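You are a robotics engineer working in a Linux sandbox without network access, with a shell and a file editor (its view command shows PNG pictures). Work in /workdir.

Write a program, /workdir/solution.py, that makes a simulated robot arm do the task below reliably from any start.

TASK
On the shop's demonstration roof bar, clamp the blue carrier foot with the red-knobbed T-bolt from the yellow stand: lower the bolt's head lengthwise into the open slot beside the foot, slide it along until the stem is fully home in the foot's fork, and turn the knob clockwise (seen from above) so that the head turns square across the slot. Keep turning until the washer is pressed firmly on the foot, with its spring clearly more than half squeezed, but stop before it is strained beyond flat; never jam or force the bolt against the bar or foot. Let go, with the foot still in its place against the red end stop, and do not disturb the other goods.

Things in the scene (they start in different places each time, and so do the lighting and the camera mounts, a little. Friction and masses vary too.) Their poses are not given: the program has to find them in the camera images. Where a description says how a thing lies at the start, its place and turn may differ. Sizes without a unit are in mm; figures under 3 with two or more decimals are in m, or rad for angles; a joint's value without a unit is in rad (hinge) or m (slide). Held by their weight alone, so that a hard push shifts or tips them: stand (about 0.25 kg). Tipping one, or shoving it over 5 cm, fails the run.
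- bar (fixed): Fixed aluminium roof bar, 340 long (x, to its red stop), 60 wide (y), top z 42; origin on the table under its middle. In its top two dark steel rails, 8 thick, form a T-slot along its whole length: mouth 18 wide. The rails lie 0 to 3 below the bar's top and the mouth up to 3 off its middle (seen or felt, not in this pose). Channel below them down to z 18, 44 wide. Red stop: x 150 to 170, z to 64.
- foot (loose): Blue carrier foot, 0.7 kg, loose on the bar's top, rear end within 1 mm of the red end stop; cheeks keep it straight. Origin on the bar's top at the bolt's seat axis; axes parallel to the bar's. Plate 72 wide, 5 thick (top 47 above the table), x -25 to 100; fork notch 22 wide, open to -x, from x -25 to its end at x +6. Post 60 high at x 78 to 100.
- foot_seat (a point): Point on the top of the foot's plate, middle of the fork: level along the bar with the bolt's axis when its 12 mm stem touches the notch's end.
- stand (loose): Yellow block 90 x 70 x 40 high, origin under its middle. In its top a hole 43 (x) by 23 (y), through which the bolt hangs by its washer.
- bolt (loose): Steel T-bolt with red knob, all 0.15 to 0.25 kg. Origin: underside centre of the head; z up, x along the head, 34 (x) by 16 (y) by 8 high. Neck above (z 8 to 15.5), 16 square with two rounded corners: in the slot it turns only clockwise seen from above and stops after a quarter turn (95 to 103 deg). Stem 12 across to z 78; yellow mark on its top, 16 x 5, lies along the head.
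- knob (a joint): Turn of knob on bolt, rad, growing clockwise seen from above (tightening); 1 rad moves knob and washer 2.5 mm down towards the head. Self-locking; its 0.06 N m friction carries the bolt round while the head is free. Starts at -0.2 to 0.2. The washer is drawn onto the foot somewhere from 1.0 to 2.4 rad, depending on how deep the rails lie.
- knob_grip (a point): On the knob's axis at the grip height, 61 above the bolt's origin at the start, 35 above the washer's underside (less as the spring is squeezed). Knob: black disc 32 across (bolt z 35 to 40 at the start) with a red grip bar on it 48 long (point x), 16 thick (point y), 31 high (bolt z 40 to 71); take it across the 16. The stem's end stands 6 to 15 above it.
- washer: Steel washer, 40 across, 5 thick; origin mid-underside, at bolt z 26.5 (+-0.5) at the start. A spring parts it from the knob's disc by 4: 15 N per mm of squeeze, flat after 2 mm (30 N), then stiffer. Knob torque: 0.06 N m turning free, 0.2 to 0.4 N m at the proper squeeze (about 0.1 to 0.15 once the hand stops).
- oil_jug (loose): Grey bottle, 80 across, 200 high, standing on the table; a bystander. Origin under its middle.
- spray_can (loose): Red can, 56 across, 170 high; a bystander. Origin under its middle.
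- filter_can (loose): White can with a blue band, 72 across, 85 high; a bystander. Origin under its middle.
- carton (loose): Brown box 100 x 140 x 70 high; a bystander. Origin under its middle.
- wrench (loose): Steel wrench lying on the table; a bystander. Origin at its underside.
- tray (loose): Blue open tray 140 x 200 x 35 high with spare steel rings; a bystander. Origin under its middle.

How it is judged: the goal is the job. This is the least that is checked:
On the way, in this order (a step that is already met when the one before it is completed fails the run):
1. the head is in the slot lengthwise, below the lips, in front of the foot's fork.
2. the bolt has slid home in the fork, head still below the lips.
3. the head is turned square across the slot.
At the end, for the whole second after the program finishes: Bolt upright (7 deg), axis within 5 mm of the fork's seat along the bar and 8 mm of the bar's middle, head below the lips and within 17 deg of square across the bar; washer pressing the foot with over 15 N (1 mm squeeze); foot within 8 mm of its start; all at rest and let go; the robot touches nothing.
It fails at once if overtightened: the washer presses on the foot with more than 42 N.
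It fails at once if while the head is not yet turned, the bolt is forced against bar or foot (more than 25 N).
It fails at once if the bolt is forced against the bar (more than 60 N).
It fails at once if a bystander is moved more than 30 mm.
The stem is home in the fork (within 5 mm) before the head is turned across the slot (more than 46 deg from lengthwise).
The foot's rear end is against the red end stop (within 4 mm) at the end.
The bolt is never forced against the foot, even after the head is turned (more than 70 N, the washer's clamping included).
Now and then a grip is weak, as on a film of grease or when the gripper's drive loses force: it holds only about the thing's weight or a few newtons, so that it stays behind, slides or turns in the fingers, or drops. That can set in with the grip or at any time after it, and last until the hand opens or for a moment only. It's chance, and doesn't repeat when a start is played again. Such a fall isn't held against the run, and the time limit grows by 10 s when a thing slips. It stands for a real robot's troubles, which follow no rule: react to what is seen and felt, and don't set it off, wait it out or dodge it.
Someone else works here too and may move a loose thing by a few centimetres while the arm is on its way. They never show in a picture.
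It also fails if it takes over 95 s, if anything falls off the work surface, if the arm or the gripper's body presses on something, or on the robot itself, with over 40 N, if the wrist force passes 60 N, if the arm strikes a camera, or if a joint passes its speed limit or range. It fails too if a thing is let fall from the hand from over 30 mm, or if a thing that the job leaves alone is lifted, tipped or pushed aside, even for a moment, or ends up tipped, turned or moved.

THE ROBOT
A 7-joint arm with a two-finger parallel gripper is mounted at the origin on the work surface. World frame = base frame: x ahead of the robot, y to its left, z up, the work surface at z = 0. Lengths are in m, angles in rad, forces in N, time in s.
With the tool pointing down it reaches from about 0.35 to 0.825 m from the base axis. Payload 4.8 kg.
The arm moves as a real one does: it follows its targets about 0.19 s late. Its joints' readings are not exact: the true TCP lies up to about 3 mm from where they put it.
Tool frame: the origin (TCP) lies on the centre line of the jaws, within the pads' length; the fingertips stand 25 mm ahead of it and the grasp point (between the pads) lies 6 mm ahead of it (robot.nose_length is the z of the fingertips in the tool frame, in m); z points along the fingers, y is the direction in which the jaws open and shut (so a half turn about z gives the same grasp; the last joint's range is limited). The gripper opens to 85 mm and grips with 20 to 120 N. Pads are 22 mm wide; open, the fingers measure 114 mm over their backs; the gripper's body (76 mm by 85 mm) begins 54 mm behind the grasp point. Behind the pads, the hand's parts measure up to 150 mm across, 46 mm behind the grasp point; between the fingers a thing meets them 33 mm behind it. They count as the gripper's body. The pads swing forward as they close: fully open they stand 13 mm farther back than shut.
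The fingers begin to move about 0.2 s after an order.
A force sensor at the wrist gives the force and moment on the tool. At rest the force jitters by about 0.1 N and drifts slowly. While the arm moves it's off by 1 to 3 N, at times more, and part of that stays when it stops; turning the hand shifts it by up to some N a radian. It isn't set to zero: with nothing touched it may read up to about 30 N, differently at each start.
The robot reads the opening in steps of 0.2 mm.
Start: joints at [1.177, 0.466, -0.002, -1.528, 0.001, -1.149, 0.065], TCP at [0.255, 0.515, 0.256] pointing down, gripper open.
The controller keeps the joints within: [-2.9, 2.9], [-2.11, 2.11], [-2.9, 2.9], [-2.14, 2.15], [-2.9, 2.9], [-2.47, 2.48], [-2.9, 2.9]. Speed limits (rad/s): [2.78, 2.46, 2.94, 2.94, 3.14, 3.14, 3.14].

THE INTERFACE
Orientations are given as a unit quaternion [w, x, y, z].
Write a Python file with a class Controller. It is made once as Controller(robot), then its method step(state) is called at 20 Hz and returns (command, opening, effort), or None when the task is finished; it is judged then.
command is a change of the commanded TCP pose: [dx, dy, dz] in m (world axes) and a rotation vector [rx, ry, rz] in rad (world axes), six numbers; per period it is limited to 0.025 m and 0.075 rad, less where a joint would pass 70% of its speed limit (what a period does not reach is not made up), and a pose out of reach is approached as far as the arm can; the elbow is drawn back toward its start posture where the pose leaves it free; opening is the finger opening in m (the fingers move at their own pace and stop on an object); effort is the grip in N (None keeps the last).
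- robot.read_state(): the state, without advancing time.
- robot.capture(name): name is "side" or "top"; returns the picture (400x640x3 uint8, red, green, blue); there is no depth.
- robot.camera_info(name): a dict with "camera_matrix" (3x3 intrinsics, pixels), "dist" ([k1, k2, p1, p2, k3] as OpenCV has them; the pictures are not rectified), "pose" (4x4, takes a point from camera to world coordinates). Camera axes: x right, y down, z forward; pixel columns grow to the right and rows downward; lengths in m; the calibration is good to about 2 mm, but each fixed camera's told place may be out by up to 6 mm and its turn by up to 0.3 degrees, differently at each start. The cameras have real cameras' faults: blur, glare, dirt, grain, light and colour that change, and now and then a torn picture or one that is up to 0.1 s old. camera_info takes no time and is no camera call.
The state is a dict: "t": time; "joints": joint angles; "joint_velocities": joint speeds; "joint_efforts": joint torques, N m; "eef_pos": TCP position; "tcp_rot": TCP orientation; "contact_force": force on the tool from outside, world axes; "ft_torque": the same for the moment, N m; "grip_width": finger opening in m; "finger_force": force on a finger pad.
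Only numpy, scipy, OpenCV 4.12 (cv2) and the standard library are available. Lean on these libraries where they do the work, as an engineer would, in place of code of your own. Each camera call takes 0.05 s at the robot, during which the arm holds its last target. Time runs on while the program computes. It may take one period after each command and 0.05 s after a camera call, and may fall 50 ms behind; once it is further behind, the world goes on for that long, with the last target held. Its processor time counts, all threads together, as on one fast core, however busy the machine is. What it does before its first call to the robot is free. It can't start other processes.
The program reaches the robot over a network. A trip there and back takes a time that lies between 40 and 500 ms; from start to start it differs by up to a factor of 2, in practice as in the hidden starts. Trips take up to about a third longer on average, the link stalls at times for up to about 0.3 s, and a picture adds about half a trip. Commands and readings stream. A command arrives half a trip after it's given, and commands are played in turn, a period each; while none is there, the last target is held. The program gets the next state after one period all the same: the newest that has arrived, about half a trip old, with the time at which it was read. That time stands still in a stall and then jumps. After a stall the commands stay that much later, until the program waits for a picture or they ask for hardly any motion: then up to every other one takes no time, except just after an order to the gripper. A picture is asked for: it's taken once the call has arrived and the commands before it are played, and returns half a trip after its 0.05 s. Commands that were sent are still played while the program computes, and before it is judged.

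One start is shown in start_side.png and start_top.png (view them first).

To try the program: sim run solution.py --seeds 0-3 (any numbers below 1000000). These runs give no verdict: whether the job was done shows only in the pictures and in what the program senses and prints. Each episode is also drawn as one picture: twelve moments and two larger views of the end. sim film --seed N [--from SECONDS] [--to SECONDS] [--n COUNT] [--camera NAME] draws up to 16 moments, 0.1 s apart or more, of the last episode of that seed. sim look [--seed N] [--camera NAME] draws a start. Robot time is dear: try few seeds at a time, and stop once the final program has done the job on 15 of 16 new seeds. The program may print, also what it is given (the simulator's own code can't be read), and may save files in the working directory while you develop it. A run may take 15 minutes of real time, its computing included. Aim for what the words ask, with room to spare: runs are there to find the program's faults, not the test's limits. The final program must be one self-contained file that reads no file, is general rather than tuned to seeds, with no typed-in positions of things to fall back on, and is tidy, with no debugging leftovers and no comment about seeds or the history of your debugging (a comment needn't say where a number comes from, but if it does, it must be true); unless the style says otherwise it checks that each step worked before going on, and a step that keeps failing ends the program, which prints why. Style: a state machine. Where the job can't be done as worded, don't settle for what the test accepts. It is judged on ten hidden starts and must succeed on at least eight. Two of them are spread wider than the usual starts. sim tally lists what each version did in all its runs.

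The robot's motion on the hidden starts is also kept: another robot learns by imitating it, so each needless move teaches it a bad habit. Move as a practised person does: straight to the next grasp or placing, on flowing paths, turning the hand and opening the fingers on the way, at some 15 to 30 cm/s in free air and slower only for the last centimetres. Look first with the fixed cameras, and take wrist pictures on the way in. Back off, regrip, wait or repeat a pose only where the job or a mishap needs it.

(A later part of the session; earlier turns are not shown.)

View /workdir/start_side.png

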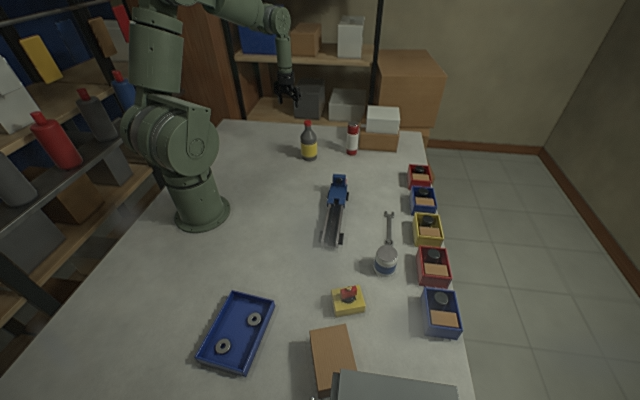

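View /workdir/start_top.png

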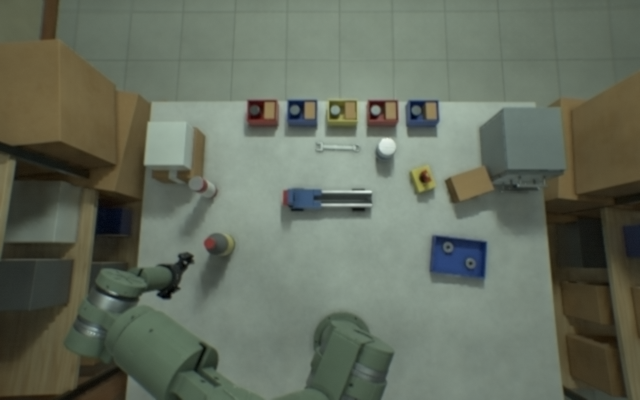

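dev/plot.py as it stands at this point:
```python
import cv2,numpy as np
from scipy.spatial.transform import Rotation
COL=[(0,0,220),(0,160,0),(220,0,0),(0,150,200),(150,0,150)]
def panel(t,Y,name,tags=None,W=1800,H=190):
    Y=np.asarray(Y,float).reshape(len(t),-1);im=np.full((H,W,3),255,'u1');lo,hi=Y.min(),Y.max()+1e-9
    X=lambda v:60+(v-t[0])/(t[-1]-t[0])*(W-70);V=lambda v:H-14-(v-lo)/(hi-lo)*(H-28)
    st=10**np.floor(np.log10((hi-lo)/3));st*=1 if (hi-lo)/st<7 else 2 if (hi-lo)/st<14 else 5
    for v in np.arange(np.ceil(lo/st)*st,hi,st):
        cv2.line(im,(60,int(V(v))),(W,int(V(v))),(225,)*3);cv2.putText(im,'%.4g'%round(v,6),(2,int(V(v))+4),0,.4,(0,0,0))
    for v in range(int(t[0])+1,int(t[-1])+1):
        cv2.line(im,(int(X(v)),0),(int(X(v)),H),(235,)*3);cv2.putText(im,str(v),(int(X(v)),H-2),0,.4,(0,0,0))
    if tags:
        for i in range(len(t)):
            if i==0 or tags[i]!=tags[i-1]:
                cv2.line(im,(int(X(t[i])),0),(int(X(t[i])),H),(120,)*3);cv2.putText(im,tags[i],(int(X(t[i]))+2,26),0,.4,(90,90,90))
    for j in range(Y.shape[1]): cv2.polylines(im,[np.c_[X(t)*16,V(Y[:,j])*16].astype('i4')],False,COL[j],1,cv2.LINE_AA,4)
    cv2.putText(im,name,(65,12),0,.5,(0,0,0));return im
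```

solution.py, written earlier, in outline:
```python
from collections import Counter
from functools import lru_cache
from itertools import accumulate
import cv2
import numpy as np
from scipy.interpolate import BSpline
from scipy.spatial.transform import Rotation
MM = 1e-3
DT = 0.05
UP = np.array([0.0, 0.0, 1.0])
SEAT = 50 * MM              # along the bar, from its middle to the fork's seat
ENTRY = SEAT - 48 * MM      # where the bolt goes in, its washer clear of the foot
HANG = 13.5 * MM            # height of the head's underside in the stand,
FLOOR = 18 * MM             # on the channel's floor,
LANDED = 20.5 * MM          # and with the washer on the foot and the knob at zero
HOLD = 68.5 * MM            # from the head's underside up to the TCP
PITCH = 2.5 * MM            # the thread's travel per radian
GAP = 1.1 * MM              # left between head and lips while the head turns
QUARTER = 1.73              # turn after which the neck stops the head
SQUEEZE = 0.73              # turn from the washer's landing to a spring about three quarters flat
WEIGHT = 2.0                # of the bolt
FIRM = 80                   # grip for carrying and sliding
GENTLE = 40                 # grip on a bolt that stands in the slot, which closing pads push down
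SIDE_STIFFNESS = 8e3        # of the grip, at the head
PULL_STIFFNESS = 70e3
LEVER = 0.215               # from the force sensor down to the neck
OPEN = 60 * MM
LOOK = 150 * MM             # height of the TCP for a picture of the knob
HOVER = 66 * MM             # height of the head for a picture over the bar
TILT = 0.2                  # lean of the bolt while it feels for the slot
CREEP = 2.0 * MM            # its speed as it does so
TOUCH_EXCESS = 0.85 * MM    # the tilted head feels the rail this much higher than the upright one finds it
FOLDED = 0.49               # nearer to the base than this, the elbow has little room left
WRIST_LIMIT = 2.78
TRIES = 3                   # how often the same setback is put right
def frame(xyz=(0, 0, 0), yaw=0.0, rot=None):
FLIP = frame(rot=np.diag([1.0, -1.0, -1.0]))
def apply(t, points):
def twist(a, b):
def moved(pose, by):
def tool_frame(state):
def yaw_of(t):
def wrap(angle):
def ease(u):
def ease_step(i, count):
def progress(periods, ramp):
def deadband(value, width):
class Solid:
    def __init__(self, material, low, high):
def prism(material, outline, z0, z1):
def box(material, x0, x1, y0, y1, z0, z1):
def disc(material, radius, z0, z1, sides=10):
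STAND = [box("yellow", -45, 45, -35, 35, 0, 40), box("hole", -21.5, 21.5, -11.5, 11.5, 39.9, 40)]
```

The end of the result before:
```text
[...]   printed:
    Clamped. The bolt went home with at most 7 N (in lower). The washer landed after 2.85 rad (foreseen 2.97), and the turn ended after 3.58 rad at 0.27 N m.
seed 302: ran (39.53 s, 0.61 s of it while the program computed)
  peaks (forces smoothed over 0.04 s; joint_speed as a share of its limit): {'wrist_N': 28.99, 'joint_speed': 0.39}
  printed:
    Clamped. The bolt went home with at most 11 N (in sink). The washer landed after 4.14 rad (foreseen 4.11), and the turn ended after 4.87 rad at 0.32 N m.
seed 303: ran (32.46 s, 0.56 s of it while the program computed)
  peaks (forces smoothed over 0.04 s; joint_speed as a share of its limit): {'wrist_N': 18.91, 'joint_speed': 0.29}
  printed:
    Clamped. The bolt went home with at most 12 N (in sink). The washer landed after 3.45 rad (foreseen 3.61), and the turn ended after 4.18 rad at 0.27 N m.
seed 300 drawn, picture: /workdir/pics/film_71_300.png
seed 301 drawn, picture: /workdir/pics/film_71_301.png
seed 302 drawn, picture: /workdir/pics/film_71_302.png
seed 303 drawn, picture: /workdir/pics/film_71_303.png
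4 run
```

```bash
cd /workdir; export OMP_NUM_THREADS=1; python3 dev/mysim.py 0-63 none | grep -v "'sb': 0.0" | cut -c1-500 | head; sim film --seed 300 --from 24 --to 39 --n 16 --camera side; sim run dev/run.py --seeds 300; cat dev/pl4.py; cat dev/pl3.py
```

```text
61 {'peak': 14.4, 'zmax': 0.2, 'zmin': -1.1, 'peak2': 0.0, 'peakat': 'slide', 'wedge': 15.1, 'play': 2.4, 'true': 26.9, 'cl': '', 'why': "{'the bolt is stopped short of the seat': 1}", 't': 14.6, 'end': 'search', 'x': -38.9, 'sq': -2.4, 'fw': 0.0, 'grips': 0.0, 'sb': 1.0}
peak [ 9.1  10.39 12.34 15.13 21.78]
peak2 [ 0.   18.87 22.59 30.83 40.79]
zmax [-1.66 -1.37 -0.72  0.18  1.8 ]
zmin [-1.11  0.44  1.4   2.27  3.7 ]
t [14.55 20.82 21.9  27.26 29.05]
x [-38.85  -0.89   0.56   1.75   4.15]
sq [-2.37  1.69  1.77  1.81  2.02]
fw [ 0.   25.36 26.62 27.22 30.54]
grips [0. 0. 0. 1. 1.]
picture: /workdir/pics/part_0_300.png
seed 300: ran (39.51 s, 0.62 s of it while the program computed)
  peaks (forces smoothed over 0.04 s; joint_speed as a share of its limit): {'wrist_N': 35.07, 'joint_speed': 0.23}
  printed:
    id r1799230520316228807
    tighten: the washer has landed before the head is up at the lips; going on with regrip
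    Clamped. The bolt went home with at most 15 N (in sink). The washer landed after 2.80 rad (foreseen 2.64), and the turn ended after 3.53 rad at 0.32 N m.
    survey@0.0 approach@0.6 aim@4.3 grasp@5.1 carry@7.4 check@9.8 touch_rail@10.5 find_wall@15.1 sink@18.3 lower@21.6 slide@23.8 tighten@27.6 regrip@32.3 lift@33.8 tighten@34.5 leave@36.0
    shift=[-0.6 -0.   0. ] bias=[-0.5  0.1 -0.7] touch=[ 2.5  7.7 39.4] middle=-1.5 lips=22.5 play=2.3 level=21.3 home=48.2 knob=-131.2 onset=[2804.2 2641.3  354.8    0. ]
    {'touch_rail': 2, 'find_wall': 9, 'sink': 15, 'lower': 10, 'slide': 9, 'tighten': 32, 'regrip': 22, 'lift': 11, 'leave': 24}
seed 300 drawn, picture: /workdir/pics/film_72_300.png
1 run
import sys,pickle,glob;sys.path.insert(0,'dev')
from plot import *
from scipy.spatial.transform import Rotation as R
out=[]
for fn in sorted(glob.glob('dev/d/r*.pkl'))[-int(sys.argv[1]):]:
    d=pickle.load(open(fn,'rb'));L=[l for l in d['log'] if l['tag'] in('tighten','regrip','leave')]
    g=lambda k:np.array([l[k] for l in L]);t=g('t');tags=g('tag')
    M=R.from_quat(g('tcp_rot'),scalar_first=True).as_matrix();yaw=np.unwrap(np.arctan2(M[:,1,0],M[:,0,0]));a=yaw[0]-yaw
    held=g('grip_width')<.016
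    if 'regrip' in tags: a[np.argmax(tags=='regrip')+40:]+=np.pi
    T=-np.einsum('ni,ni->n',g('m'),M[:,:,2])+0.0025*g('f')[:,2]*held
    k=(a<1.3)&(a>.1)&held|~held&(g('grip_width')>.03);X=np.c_[a*0+1,np.cos(yaw),np.sin(yaw)]
    w=np.linalg.lstsq(X[k],T[k],rcond=None)[0];T-=X@w;on=d['dbg']['onset'][0]
    k=held&(a>on-1.3)&(tags!='regrip')|held&(np.arange(len(a))<np.argmax(tags=='regrip')+20)&(a>on-1.3)
    out.append(np.vstack([panel((a[k]-on)*10,T[k],fn[-10:]+' T vs 10*(a-onset)',W=900,H=330),panel((a[k]-on)*10,g('f')[k],'F',W=900,H=150),panel((a[k]-on)*10,np.c_[(g('b')[k,2]+g('f')[k,2]/45000)*1e3+2.5*(a[k]-on)],'z+pitch*a',W=900,H=150)]))
out+=[out[0]*0]*(len(out)%2)
cv2.imwrite('/tmp/z.png',np.vstack([np.hstack(out[i:i+2]) for i in range(0,len(out),2)]))
import sys,pickle,glob;sys.path.insert(0,'dev')
from plot import *
from scipy.spatial.transform import Rotation as R
out=[]
for fn in sorted(glob.glob('dev/d/r*.pkl'))[-int(sys.argv[1]):]:
    d=pickle.load(open(fn,'rb'));L=[l for l in d['log'] if l['tag'] in('tighten','regrip','leave','turn_head','seat')]
    if not L: continue
    g=lambda k:np.array([l[k] for l in L]);t=g('t');tags=list(g('tag'))
    M=R.from_quat(g('tcp_rot'),scalar_first=True).as_matrix();a=-np.unwrap(np.arctan2(M[:,1,0],M[:,0,0]));a-=a[0]
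    x=a if len(sys.argv)<3 else t
    k=np.ones(len(t),bool) if len(sys.argv)>2 else g('grip_width')<.02
    out.append(np.vstack([panel(x[k],g('f')[k],fn[-10:]+' F',W=900,H=190),panel(x[k],g('m')[k,2],'Mz',W=900,H=240),panel(x[k],np.c_[g('b')[k,2],g('bc')[k,2]].clip(0,.03)*1e3,'z',W=900,H=150)]))
out+=[out[0]*0]*(len(out)%2)
cv2.imwrite('/tmp/z.png',np.vstack([np.hstack(out[i:i+2]) for i in range(0,len(out),2)]))
```

```bash
cd /workdir; export OMP_NUM_THREADS=1; python3 - <<'E'
import sys,pickle,glob;sys.path.insert(0,'dev')
from plot import *
from scipy.spatial.transform import Rotation as R
d=pickle.load(open(sorted(glob.glob('dev/d/r*.pkl'))[-1],'rb'));L=[l for l in d['log'] if l['t']>23]
g=lambda k:np.array([l[k] for l in L]);t=g('t');tags=list(g('tag'))
M=R.from_quat(g('tcp_rot'),scalar_first=True).as_matrix();a=-np.unwrap(np.arctan2(M[:,1,0],M[:,0,0]));a-=a[0]
T=-np.einsum('ni,ni->n',g('m'),M[:,:,2])
cv2.imwrite('/tmp/z.png',np.vstack([panel(t,g('f'),'F',tags,W=1600,H=260),panel(t,T,'T',tags,W=1600,H=260),panel(t,a,'a',tags,W=1600,H=200),panel(t,np.c_[g('b')[:,2],g('bc')[:,2]].clip(0,.026)*1e3,'z',tags,W=1600,H=240),panel(t,g('finger_force'),'ff',tags,W=1600,H=100)]))
E
```

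View /tmp/z.png

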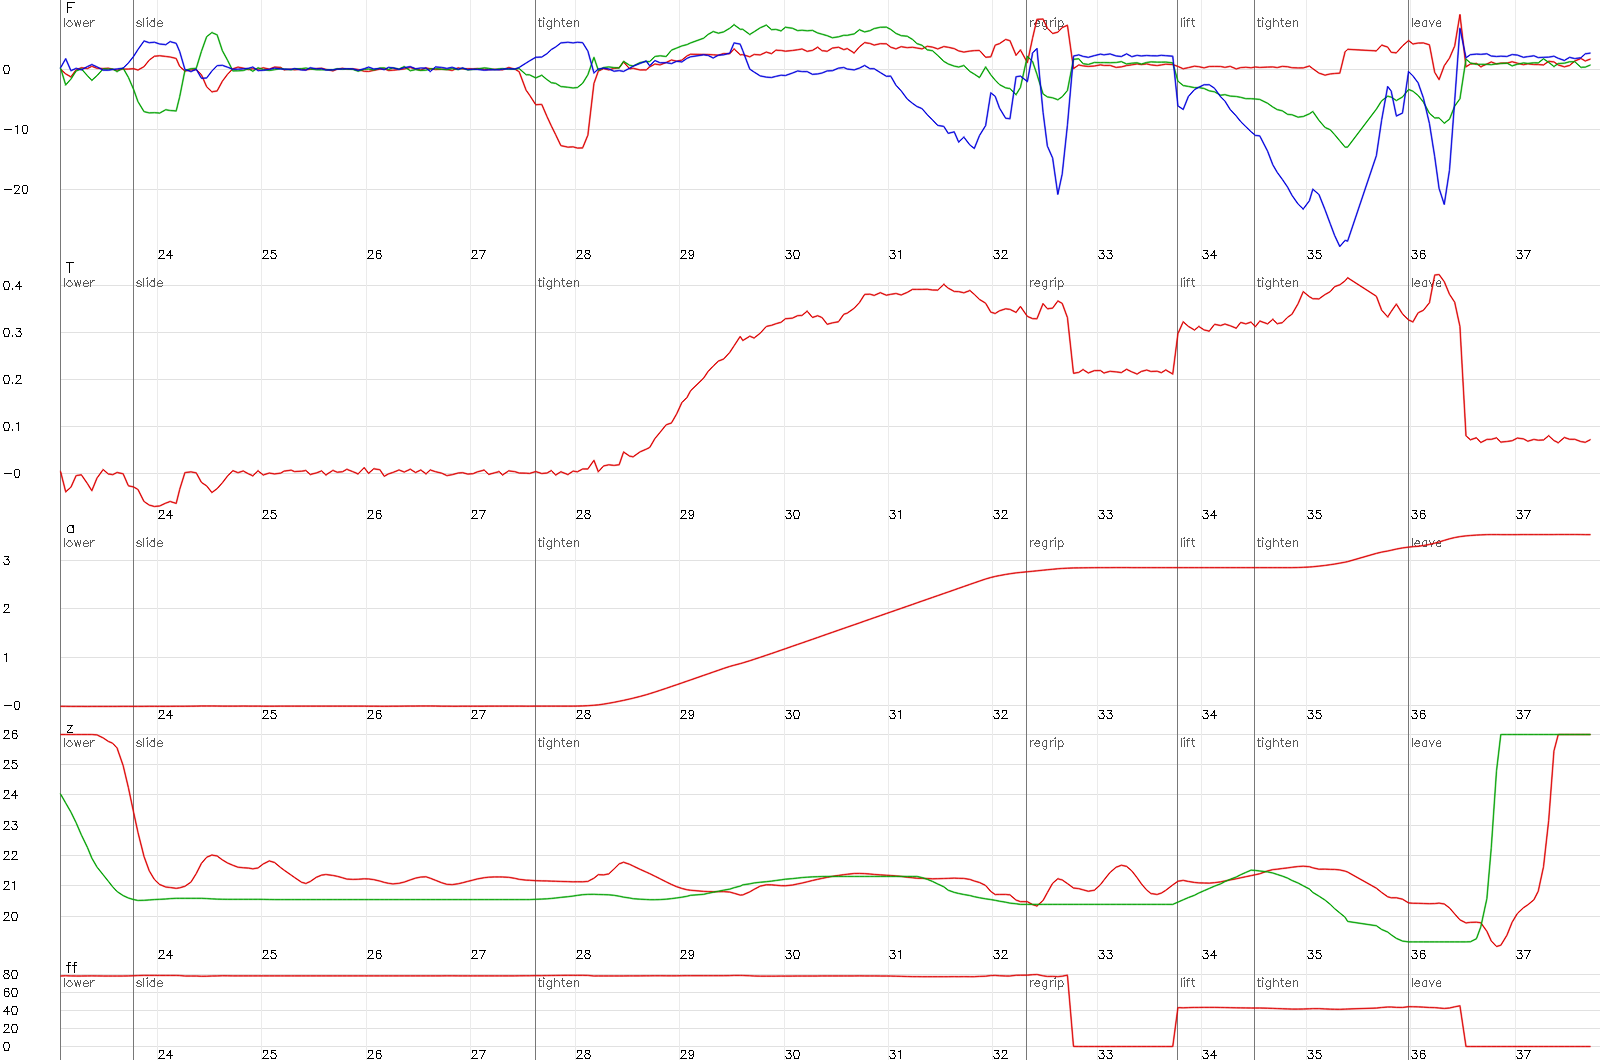

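```bash
cd /workdir; export OMP_NUM_THREADS=1; ls dev; cat > dev/est.py <<'E'
import sys,pickle,glob;sys.path.insert(0,'dev');sys.path.insert(0,'.')
from plot import *
import solution as S
from scipy.spatial.transform import Rotation as R
d=pickle.load(open(sorted(glob.glob('dev/d/r*.pkl'))[-int(sys.argv[1])],'rb'));L=[l for l in d['log'] if l['tag'] in('tighten','regrip','lift','leave')]
g=lambda k:np.array([l[k] for l in L]);t=g('t');tags=g('tag')
M=R.from_quat(g('tcp_rot'),scalar_first=True).as_matrix();yaw=np.unwrap(np.arctan2(M[:,1,0],M[:,0,0]));a=yaw[0]-yaw
T=-np.einsum('ni,ni->n',g('m'),M[:,:,2]);F=np.einsum('ni,nij->nj',g('f')@d['bar'][:3,:3].T,M)
c=S.Clamp(d['dbg']['onset'][1]);due=.1
np.set_printoptions(precision=3,suppress=True,linewidth=200)
for i in range(len(L)):
    if tags[i]!='tighten':break
    if a[i]>due:
        due=a[i]+.015;c.add(yaw[i],T[i],a[i],F[i]);print('%.2f T %.3f'%(a[i],T[i]),F[i].round(1),'land %.2f slope %.2f'%(c.landing,c.slope),c.seen,'goal %.2f'%c.goal())
op=g('finger_force')<1
print(np.c_[a[op],T[op],F[op]][::8])
A=d['log'];B=[l for l in A if l['tag'] in('survey','approach','aim','grasp','carry','check')]
M2=R.from_quat([l['tcp_rot'] for l in B],scalar_first=True).as_matrix();y2=np.arctan2(M2[:,1,0],M2[:,0,0]);T2=-np.einsum('ni,ni->n',[l['ft_torque'] for l in B],M2[:,:,2])
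print(np.c_[S.wrap(yaw[0]-y2),T2,M2[:,2,2]][::8], -L[0]['ft_torque']@M[0][:,2])
E
python3 dev/est.py 1
```

```text
body.py
cal.py
crops.py
ctl.py
ctl_old.py
d
e1.py
e1_body.py
fault.py
faults.py
head.py
id.py
kin.py
mk
mysim.py
pk.py
pl.py
pl2.py
pl3.py
pl4.py
pl5.py
pl6.py
plot.py
probe.py
run.py
t1.py
t10.py
t11.py
t12.py
t13.py
t14.py
t15.py
t16.py
t17.py
t2.py
t20.py
t21.py
t22.py
t23.py
t24.py
t3.py
t4.py
t5.py
t6.py
t7.py
t8.py
t9.py
vis.py
wrap.py
0.10 T 0.019 [ 0.4 -0.3  0.1] land 2.64 slope 0.34 False goal 3.37
0.12 T 0.046 [ 1.3 -1.4  0.3] land 2.64 slope 0.34 False goal 3.37
0.15 T 0.037 [ 0.2 -0.8 -0.3] land 2.64 slope 0.34 False goal 3.37
0.16 T 0.036 [ 0.2 -0.6 -0.6] land 2.64 slope 0.34 False goal 3.37
0.20 T 0.046 [-0.1 -1.2 -1.1] land 2.64 slope 0.34 False goal 3.37
0.24 T 0.052 [-0.2 -1.4 -1.5] land 2.64 slope 0.34 False goal 3.37
0.26 T 0.056 [ 0.3 -1.4 -0.7] land 2.64 slope 0.34 False goal 3.37
0.29 T 0.074 [ 0.6 -2.3 -1.5] land 2.64 slope 0.34 False goal 3.37
0.33 T 0.088 [ 0.4 -2.4 -1.2] land 2.64 slope 0.34 False goal 3.37
0.37 T 0.104 [ 0.7 -2.4 -1.2] land 2.64 slope 0.34 False goal 3.37
0.40 T 0.108 [ 0.7 -3.6 -1. ] land 2.64 slope 0.34 False goal 3.37
0.44 T 0.127 [ 0.3 -3.9 -1.4] land 2.64 slope 0.34 False goal 3.37
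0.48 T 0.151 [ 0.2 -4.3 -1.3] land 2.64 slope 0.34 False goal 3.37
0.52 T 0.162 [ 0.6 -4.8 -1.9] land 2.64 slope 0.34 False goal 3.37
0.54 T 0.177 [ 0.6 -5.1 -2.2] land 2.64 slope 0.34 False goal 3.37
0.63 T 0.204 [-0.3 -5.9 -2.5] land 2.64 slope 0.34 False goal 3.37
0.67 T 0.218 [-0.8 -6.4 -2.4] land 2.64 slope 0.34 False goal 3.37
0.70 T 0.229 [-1.3 -6.7 -2. ] land 2.64 slope 0.34 False goal 3.37
0.74 T 0.240 [-1.5 -6.4 -2.4] land 2.64 slope 0.34 False goal 3.37
0.78 T 0.244 [-1.6 -6.7 -2.5] land 2.64 slope 0.34 False goal 3.37
0.82 T 0.259 [-2.3 -7.1 -2.8] land 2.64 slope 0.34 False goal 3.37
0.84 T 0.273 [-2.3 -8.  -4.5] land 2.64 slope 0.34 False goal 3.37
0.88 T 0.293 [-2.7 -6.7 -4.3] land 2.64 slope 0.34 False goal 3.37
0.89 T 0.284 [-2.8 -6.6 -3.2] land 2.64 slope 0.34 False goal 3.37
0.94 T 0.293 [-2.7 -5.7 -0.1] land 2.64 slope 0.34 False goal 3.37
0.96 T 0.289 [-3.  -6.1  0.4] land 2.64 slope 0.34 False goal 3.37
1.01 T 0.299 [-3.8 -6.4  1. ] land 2.64 slope 0.34 False goal 3.37
1.05 T 0.314 [-4.1 -6.9  1.2] land 2.64 slope 0.34 False goal 3.37
1.09 T 0.316 [-3.9 -6.1  1.3] land 2.64 slope 0.34 False goal 3.37
1.12 T 0.320 [-3.8 -6.4  1.1] land 2.64 slope 0.34 False goal 3.37
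1.15 T 0.323 [-3.9 -6.1  0.9] land 2.64 slope 0.34 False goal 3.37
1.18 T 0.330 [-4.6 -6.2  1. ] land 2.64 slope 0.34 False goal 3.37
1.23 T 0.332 [-4.7 -6.   0.6] land 2.64 slope 0.34 False goal 3.37
1.27 T 0.337 [-4.5 -5.8  0.2] land 2.64 slope 0.34 False goal 3.37
1.30 T 0.338 [-4.7 -5.8  0.3] land 2.64 slope 0.34 False goal 3.37
1.34 T 0.346 [-5.  -5.2  0.3] land 2.64 slope 0.34 False goal 3.37
1.38 T 0.333 [-5.2 -5.2  0.8] land 2.64 slope 0.34 False goal 3.37
1.41 T 0.337 [-4.8 -5.3  0.7] land 2.64 slope 0.34 False goal 3.37
1.45 T 0.333 [-4.9 -4.6  0.5] land 2.64 slope 0.34 False goal 3.37
1.48 T 0.318 [-4.9 -4.3  0.2] land 2.64 slope 0.34 False goal 3.37
1.52 T 0.322 [-4.6 -4.5  0.2] land 2.64 slope 0.34 False goal 3.37
1.57 T 0.324 [-4.9 -4.5 -0.3] land 2.64 slope 0.34 False goal 3.37
1.60 T 0.340 [-5.4 -3.9 -0.4] land 2.64 slope 0.34 False goal 3.37
1.63 T 0.342 [-5.5 -3.9 -0.1] land 2.64 slope 0.34 False goal 3.37
1.68 T 0.353 [-5.9 -3.   0. ] land 2.64 slope 0.34 False goal 3.37
1.71 T 0.365 [-6.7 -3.7 -0.3] land 2.64 slope 0.34 False goal 3.37
1.75 T 0.382 [-6.5 -4.2 -0.7] land 2.64 slope 0.34 False goal 3.37
1.79 T 0.383 [-6.9 -3.8 -0.2] land 2.64 slope 0.34 False goal 3.37
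1.82 T 0.380 [-7.3 -3.3 -0.2] land 2.64 slope 0.34 False goal 3.37
1.86 T 0.386 [-7.7 -3.2  0.5] land 2.64 slope 0.34 False goal 3.37
1.91 T 0.381 [-7.9 -2.8  1.1] land 2.64 slope 0.34 False goal 3.37
1.94 T 0.382 [-7.4 -2.1  1.1] land 2.64 slope 0.34 False goal 3.37
1.98 T 0.384 [-6.8 -1.7  2.6] land 2.67 slope 0.34 False goal 3.40
2.01 T 0.381 [-6.6 -1.9  3.5] land 2.67 slope 0.34 False goal 3.40
2.06 T 0.387 [-6.5 -1.5  4.9] land 2.67 slope 0.34 False goal 3.40
2.10 T 0.393 [-6.1 -1.5  5.6] land 2.64 slope 0.34 False goal 3.37
2.13 T 0.393 [-5.5 -1.5  6.1] land 2.60 slope 0.34 False goal 3.33
2.16 T 0.393 [-5.2 -1.3  6.5] land 2.50 slope 0.33 False goal 3.23
2.20 T 0.393 [-4.8 -1.9  7.5] land 2.41 slope 0.32 False goal 3.14
2.24 T 0.392 [-4.7 -1.6  8.4] land 2.31 slope 0.30 False goal 3.04
2.28 T 0.391 [-3.9 -1.6  9.3] land 2.21 slope 0.27 False goal 2.94
2.32 T 0.404 [-3.4 -2.3  9.5] land 2.06 slope 0.26 False goal 2.79
2.35 T 0.396 [-3.1 -2.4 10.6] land 2.03 slope 0.25 False goal 2.76
2.40 T 0.389 [-2.7 -2.3 10.4] land 2.01 slope 0.23 False goal 2.74
2.43 T 0.388 [-2.5 -2.1 12.1] land 2.00 slope 0.23 False goal 2.73
2.46 T 0.386 [-2.6 -1.7 11.2] land 1.99 slope 0.22 False goal 2.72
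2.51 T 0.390 [-2.1 -2.4 12.6] land 1.99 slope 0.22 False goal 2.72
2.54 T 0.382 [-1.9 -2.7 13.1] land 1.98 slope 0.22 False goal 2.71
2.58 T 0.371 [-1.7 -3.1 11. ] land 1.98 slope 0.22 False goal 2.71
2.62 T 0.363 [-2.  -0.9  9.3] land 1.98 slope 0.22 False goal 2.71
2.65 T 0.344 [-1.3 -2.   3.9] land 1.97 slope 0.22 False goal 2.70
2.67 T 0.342 [-2.4 -3.8  4.4] land 1.97 slope 0.22 False goal 2.70
2.69 T 0.347 [-2.3 -4.5  6.4] land 1.97 slope 0.22 False goal 2.70
2.71 T 0.352 [-2.7 -5.2  8.1] land 1.97 slope 0.22 False goal 2.70
2.75 T 0.344 [ 0.  -4.8  1.2] land 1.98 slope 0.22 False goal 2.71
[[ 2.847  0.214 -0.902  1.503 -2.29 ]
 [ 2.855  0.217 -0.852  0.947 -2.31 ]
 [ 2.854  0.218 -1.151  0.88  -2.322]
 [ 3.534  0.073 -0.694  1.109 -2.665]
 [ 3.535  0.069 -0.685  1.279 -2.192]
 [ 3.537  0.073 -0.333  1.486 -2.062]]
[[ 0.367  0.016 -1.   ]
 [ 0.367  0.013 -1.   ]
 [ 0.414  0.03  -1.   ]
 [ 0.529  0.054 -1.   ]
 [ 0.633  0.08  -1.   ]
 [ 0.749  0.107 -1.   ]
 [ 0.864  0.122 -1.   ]
 [ 0.982  0.153 -1.   ]
 [ 1.097  0.167 -1.   ]
 [ 1.162  0.182 -1.   ]
 [ 1.156  0.184 -1.   ]
 [ 1.153  0.173 -1.   ]
 [ 1.153  0.178 -1.   ]
 [ 1.153  0.178 -1.   ]
 [ 1.155  0.181 -1.   ]
 [ 1.155  0.178 -1.   ]
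 [ 1.155  0.178 -1.   ]
 [ 1.155  0.186 -1.   ]
 [ 1.155  0.178 -1.   ]
 [ 1.126  0.176 -1.   ]
 [ 0.822  0.12  -0.999]
 [ 0.414  0.022 -0.994]
 [ 0.068 -0.039 -0.985]
 [ 0.007 -0.068 -0.979]
 [ 0.004 -0.062 -0.98 ]] -0.060265430203312126
```

```bash
cd /workdir; export OMP_NUM_THREADS=1; cat > dev/dr.py <<'E'
import sys,pickle,glob;sys.path.insert(0,'dev');sys.path.insert(0,'.')
from plot import *
from scipy.spatial.transform import Rotation as R
np.set_printoptions(precision=3,suppress=True,linewidth=200);out=[]
for fn in sorted(glob.glob('dev/d/r*.pkl'))[-int(sys.argv[1]):]:
    d=pickle.load(open(fn,'rb'));L=d['log'];g=lambda k:np.array([l[k] for l in L]);t=g('t');tags=g('tag')
    if 'leave' not in tags:continue
    M=R.from_quat(g('tcp_rot'),scalar_first=True).as_matrix();yaw=np.unwrap(np.arctan2(M[:,1,0],M[:,0,0]));T=-np.einsum('ni,ni->n',g('ft_torque'),M[:,:,2])
    op=(g('finger_force')<1)&(g('grip_width')>.019)
    free=(op|(tags=='carry'))&(M[:,2,2]<-.9995)|(tags=='slide')&(np.array([np.linalg.norm(l.get('f',9)) for l in L])<1)
    X=np.c_[t*0+1,np.cos(yaw),np.sin(yaw)];w=np.linalg.lstsq(X[free],T[free],rcond=None)[0];r=T-X@w
    a=yaw[tags=='tighten'][0]-yaw
    print(fn[-10:-4],'amp %.2f'%np.hypot(*w[1:]),'approach a',a[tags=='approach'][[0,-1]],*['%s %.3f/%.3f'%(k,r[free&(tags==k)].mean(),r[free&(tags==k)].std()) for k in('approach','carry','slide','regrip','leave') if (free&(tags==k)).any()])
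    k=(tags=='tighten')|(tags=='leave')&~op;aa=np.cumsum(np.r_[0,np.diff(a)]*~op)-0;aa-=aa[tags=='tighten'][0];fz=np.array([l['f'][2] if 'f' in l else 0 for l in L])
    out.append(panel(aa[k],(r+.0025*fz*(aa>1.73))[k],fn[-10:]+' land %.2f fs %.2f'%tuple(d['dbg']['onset'][:2]),W=600,H=200))
out+=[out[0]*0]*(-len(out)%3)
cv2.imwrite('/tmp/z.png',np.vstack([np.hstack(out[i:i+3]) for i in range(0,len(out),3)]))
E
python3 dev/dr.py 25
```

View /tmp/z.png

```text
596372 amp 0.05 approach a [0.503 1.96 ] approach -0.001/0.004 carry 0.003/0.008 slide 0.000/0.004 leave -0.000/0.004
292882 amp 0.34 approach a [0.589 0.874] approach -0.000/0.003 carry -0.000/0.003 leave -0.000/0.005
404224 amp 0.06 approach a [0.147 1.63 ] approach -0.001/0.004 carry 0.004/0.007 slide -0.001/0.004 regrip 0.000/0.004 leave -0.002/0.005
253208 amp 0.01 approach a [0.795 2.312] approach -0.000/0.004 carry -0.001/0.007 slide 0.000/0.004 leave -0.000/0.004
806077 amp 0.04 approach a [0.207 1.31 ] approach 0.000/0.004 carry -0.003/0.005 slide -0.000/0.004 leave 0.000/0.003
913848 amp 0.64 approach a [0.918 1.377] approach -0.000/0.004 carry -0.001/0.007 slide 0.000/0.004 leave -0.000/0.005
042046 amp 0.08 approach a [0.18  1.677] approach 0.001/0.003 carry -0.004/0.011 slide -0.000/0.003 leave 0.000/0.003
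015743 amp 0.10 approach a [0.402 1.609] approach 0.001/0.005 carry 0.002/0.009 slide -0.000/0.005 regrip 0.000/0.005 leave -0.001/0.005
385919 amp 0.09 approach a [0.198 1.634] approach 0.001/0.004 carry -0.002/0.008 slide -0.000/0.004 regrip -0.000/0.004 leave 0.001/0.004
272115 amp 0.07 approach a [0.154 1.372] approach 0.001/0.004 carry 0.005/0.009 slide -0.000/0.004 regrip -0.000/0.004 leave -0.002/0.004
892716 amp 0.04 approach a [0.206 1.312] approach -0.000/0.004 carry -0.005/0.006 slide 0.000/0.004 regrip 0.001/0.004 leave 0.001/0.003
440039 amp 0.08 approach a [0.167 1.663] approach 0.001/0.004 carry -0.003/0.011 slide -0.001/0.004 leave 0.000/0.004
005636 amp 0.64 approach a [0.918 1.373] approach 0.000/0.006 carry -0.002/0.006 slide 0.000/0.005 leave -0.000/0.005
677940 amp 0.02 approach a [0.8   2.312] approach -0.000/0.004 carry 0.000/0.004 slide -0.000/0.003 leave -0.000/0.005
394174 amp 0.08 approach a [0.172 1.668] approach 0.001/0.003 carry -0.005/0.012 slide 0.000/0.004 regrip 0.001/0.005 leave -0.001/0.003
779634 amp 0.01 approach a [0.796 2.313] approach -0.001/0.004 carry 0.001/0.004 slide 0.001/0.007 leave -0.001/0.004
553341 amp 0.09 approach a [0.198 1.635] approach 0.000/0.004 carry 0.001/0.004 slide -0.001/0.004 regrip -0.000/0.004 leave -0.000/0.003
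726600 amp 0.08 approach a [0.174 1.668] approach 0.001/0.003 carry -0.005/0.011 slide 0.000/0.004 regrip 0.004/0.008 leave -0.001/0.004
412111 amp 0.64 approach a [0.918 1.379] approach -0.000/0.004 carry 0.000/0.008 slide 0.000/0.005 regrip -0.001/0.007 leave -0.000/0.005
442310 amp 0.02 approach a [0.791 2.307] approach -0.002/0.005 carry 0.004/0.008 slide -0.000/0.005 regrip 0.000/0.003 leave -0.001/0.004
624317 amp 0.08 approach a [0.174 1.668] approach 0.001/0.003 carry -0.005/0.013 slide -0.000/0.003 regrip 0.002/0.006 leave -0.000/0.003
878724 amp 0.64 approach a [0.918 1.379] approach -0.000/0.004 carry 0.000/0.007 slide 0.000/0.005 regrip -0.002/0.006 leave -0.000/0.004
140473 amp 0.42 approach a [0.466 1.536] approach 0.001/0.004 carry -0.001/0.006 slide -0.001/0.004 leave 0.001/0.005
228807 amp 0.23 approach a [0.367 1.165] approach -0.000/0.004 carry -0.001/0.006 slide 0.001/0.004 regrip 0.001/0.003 leave -0.001/0.004
```

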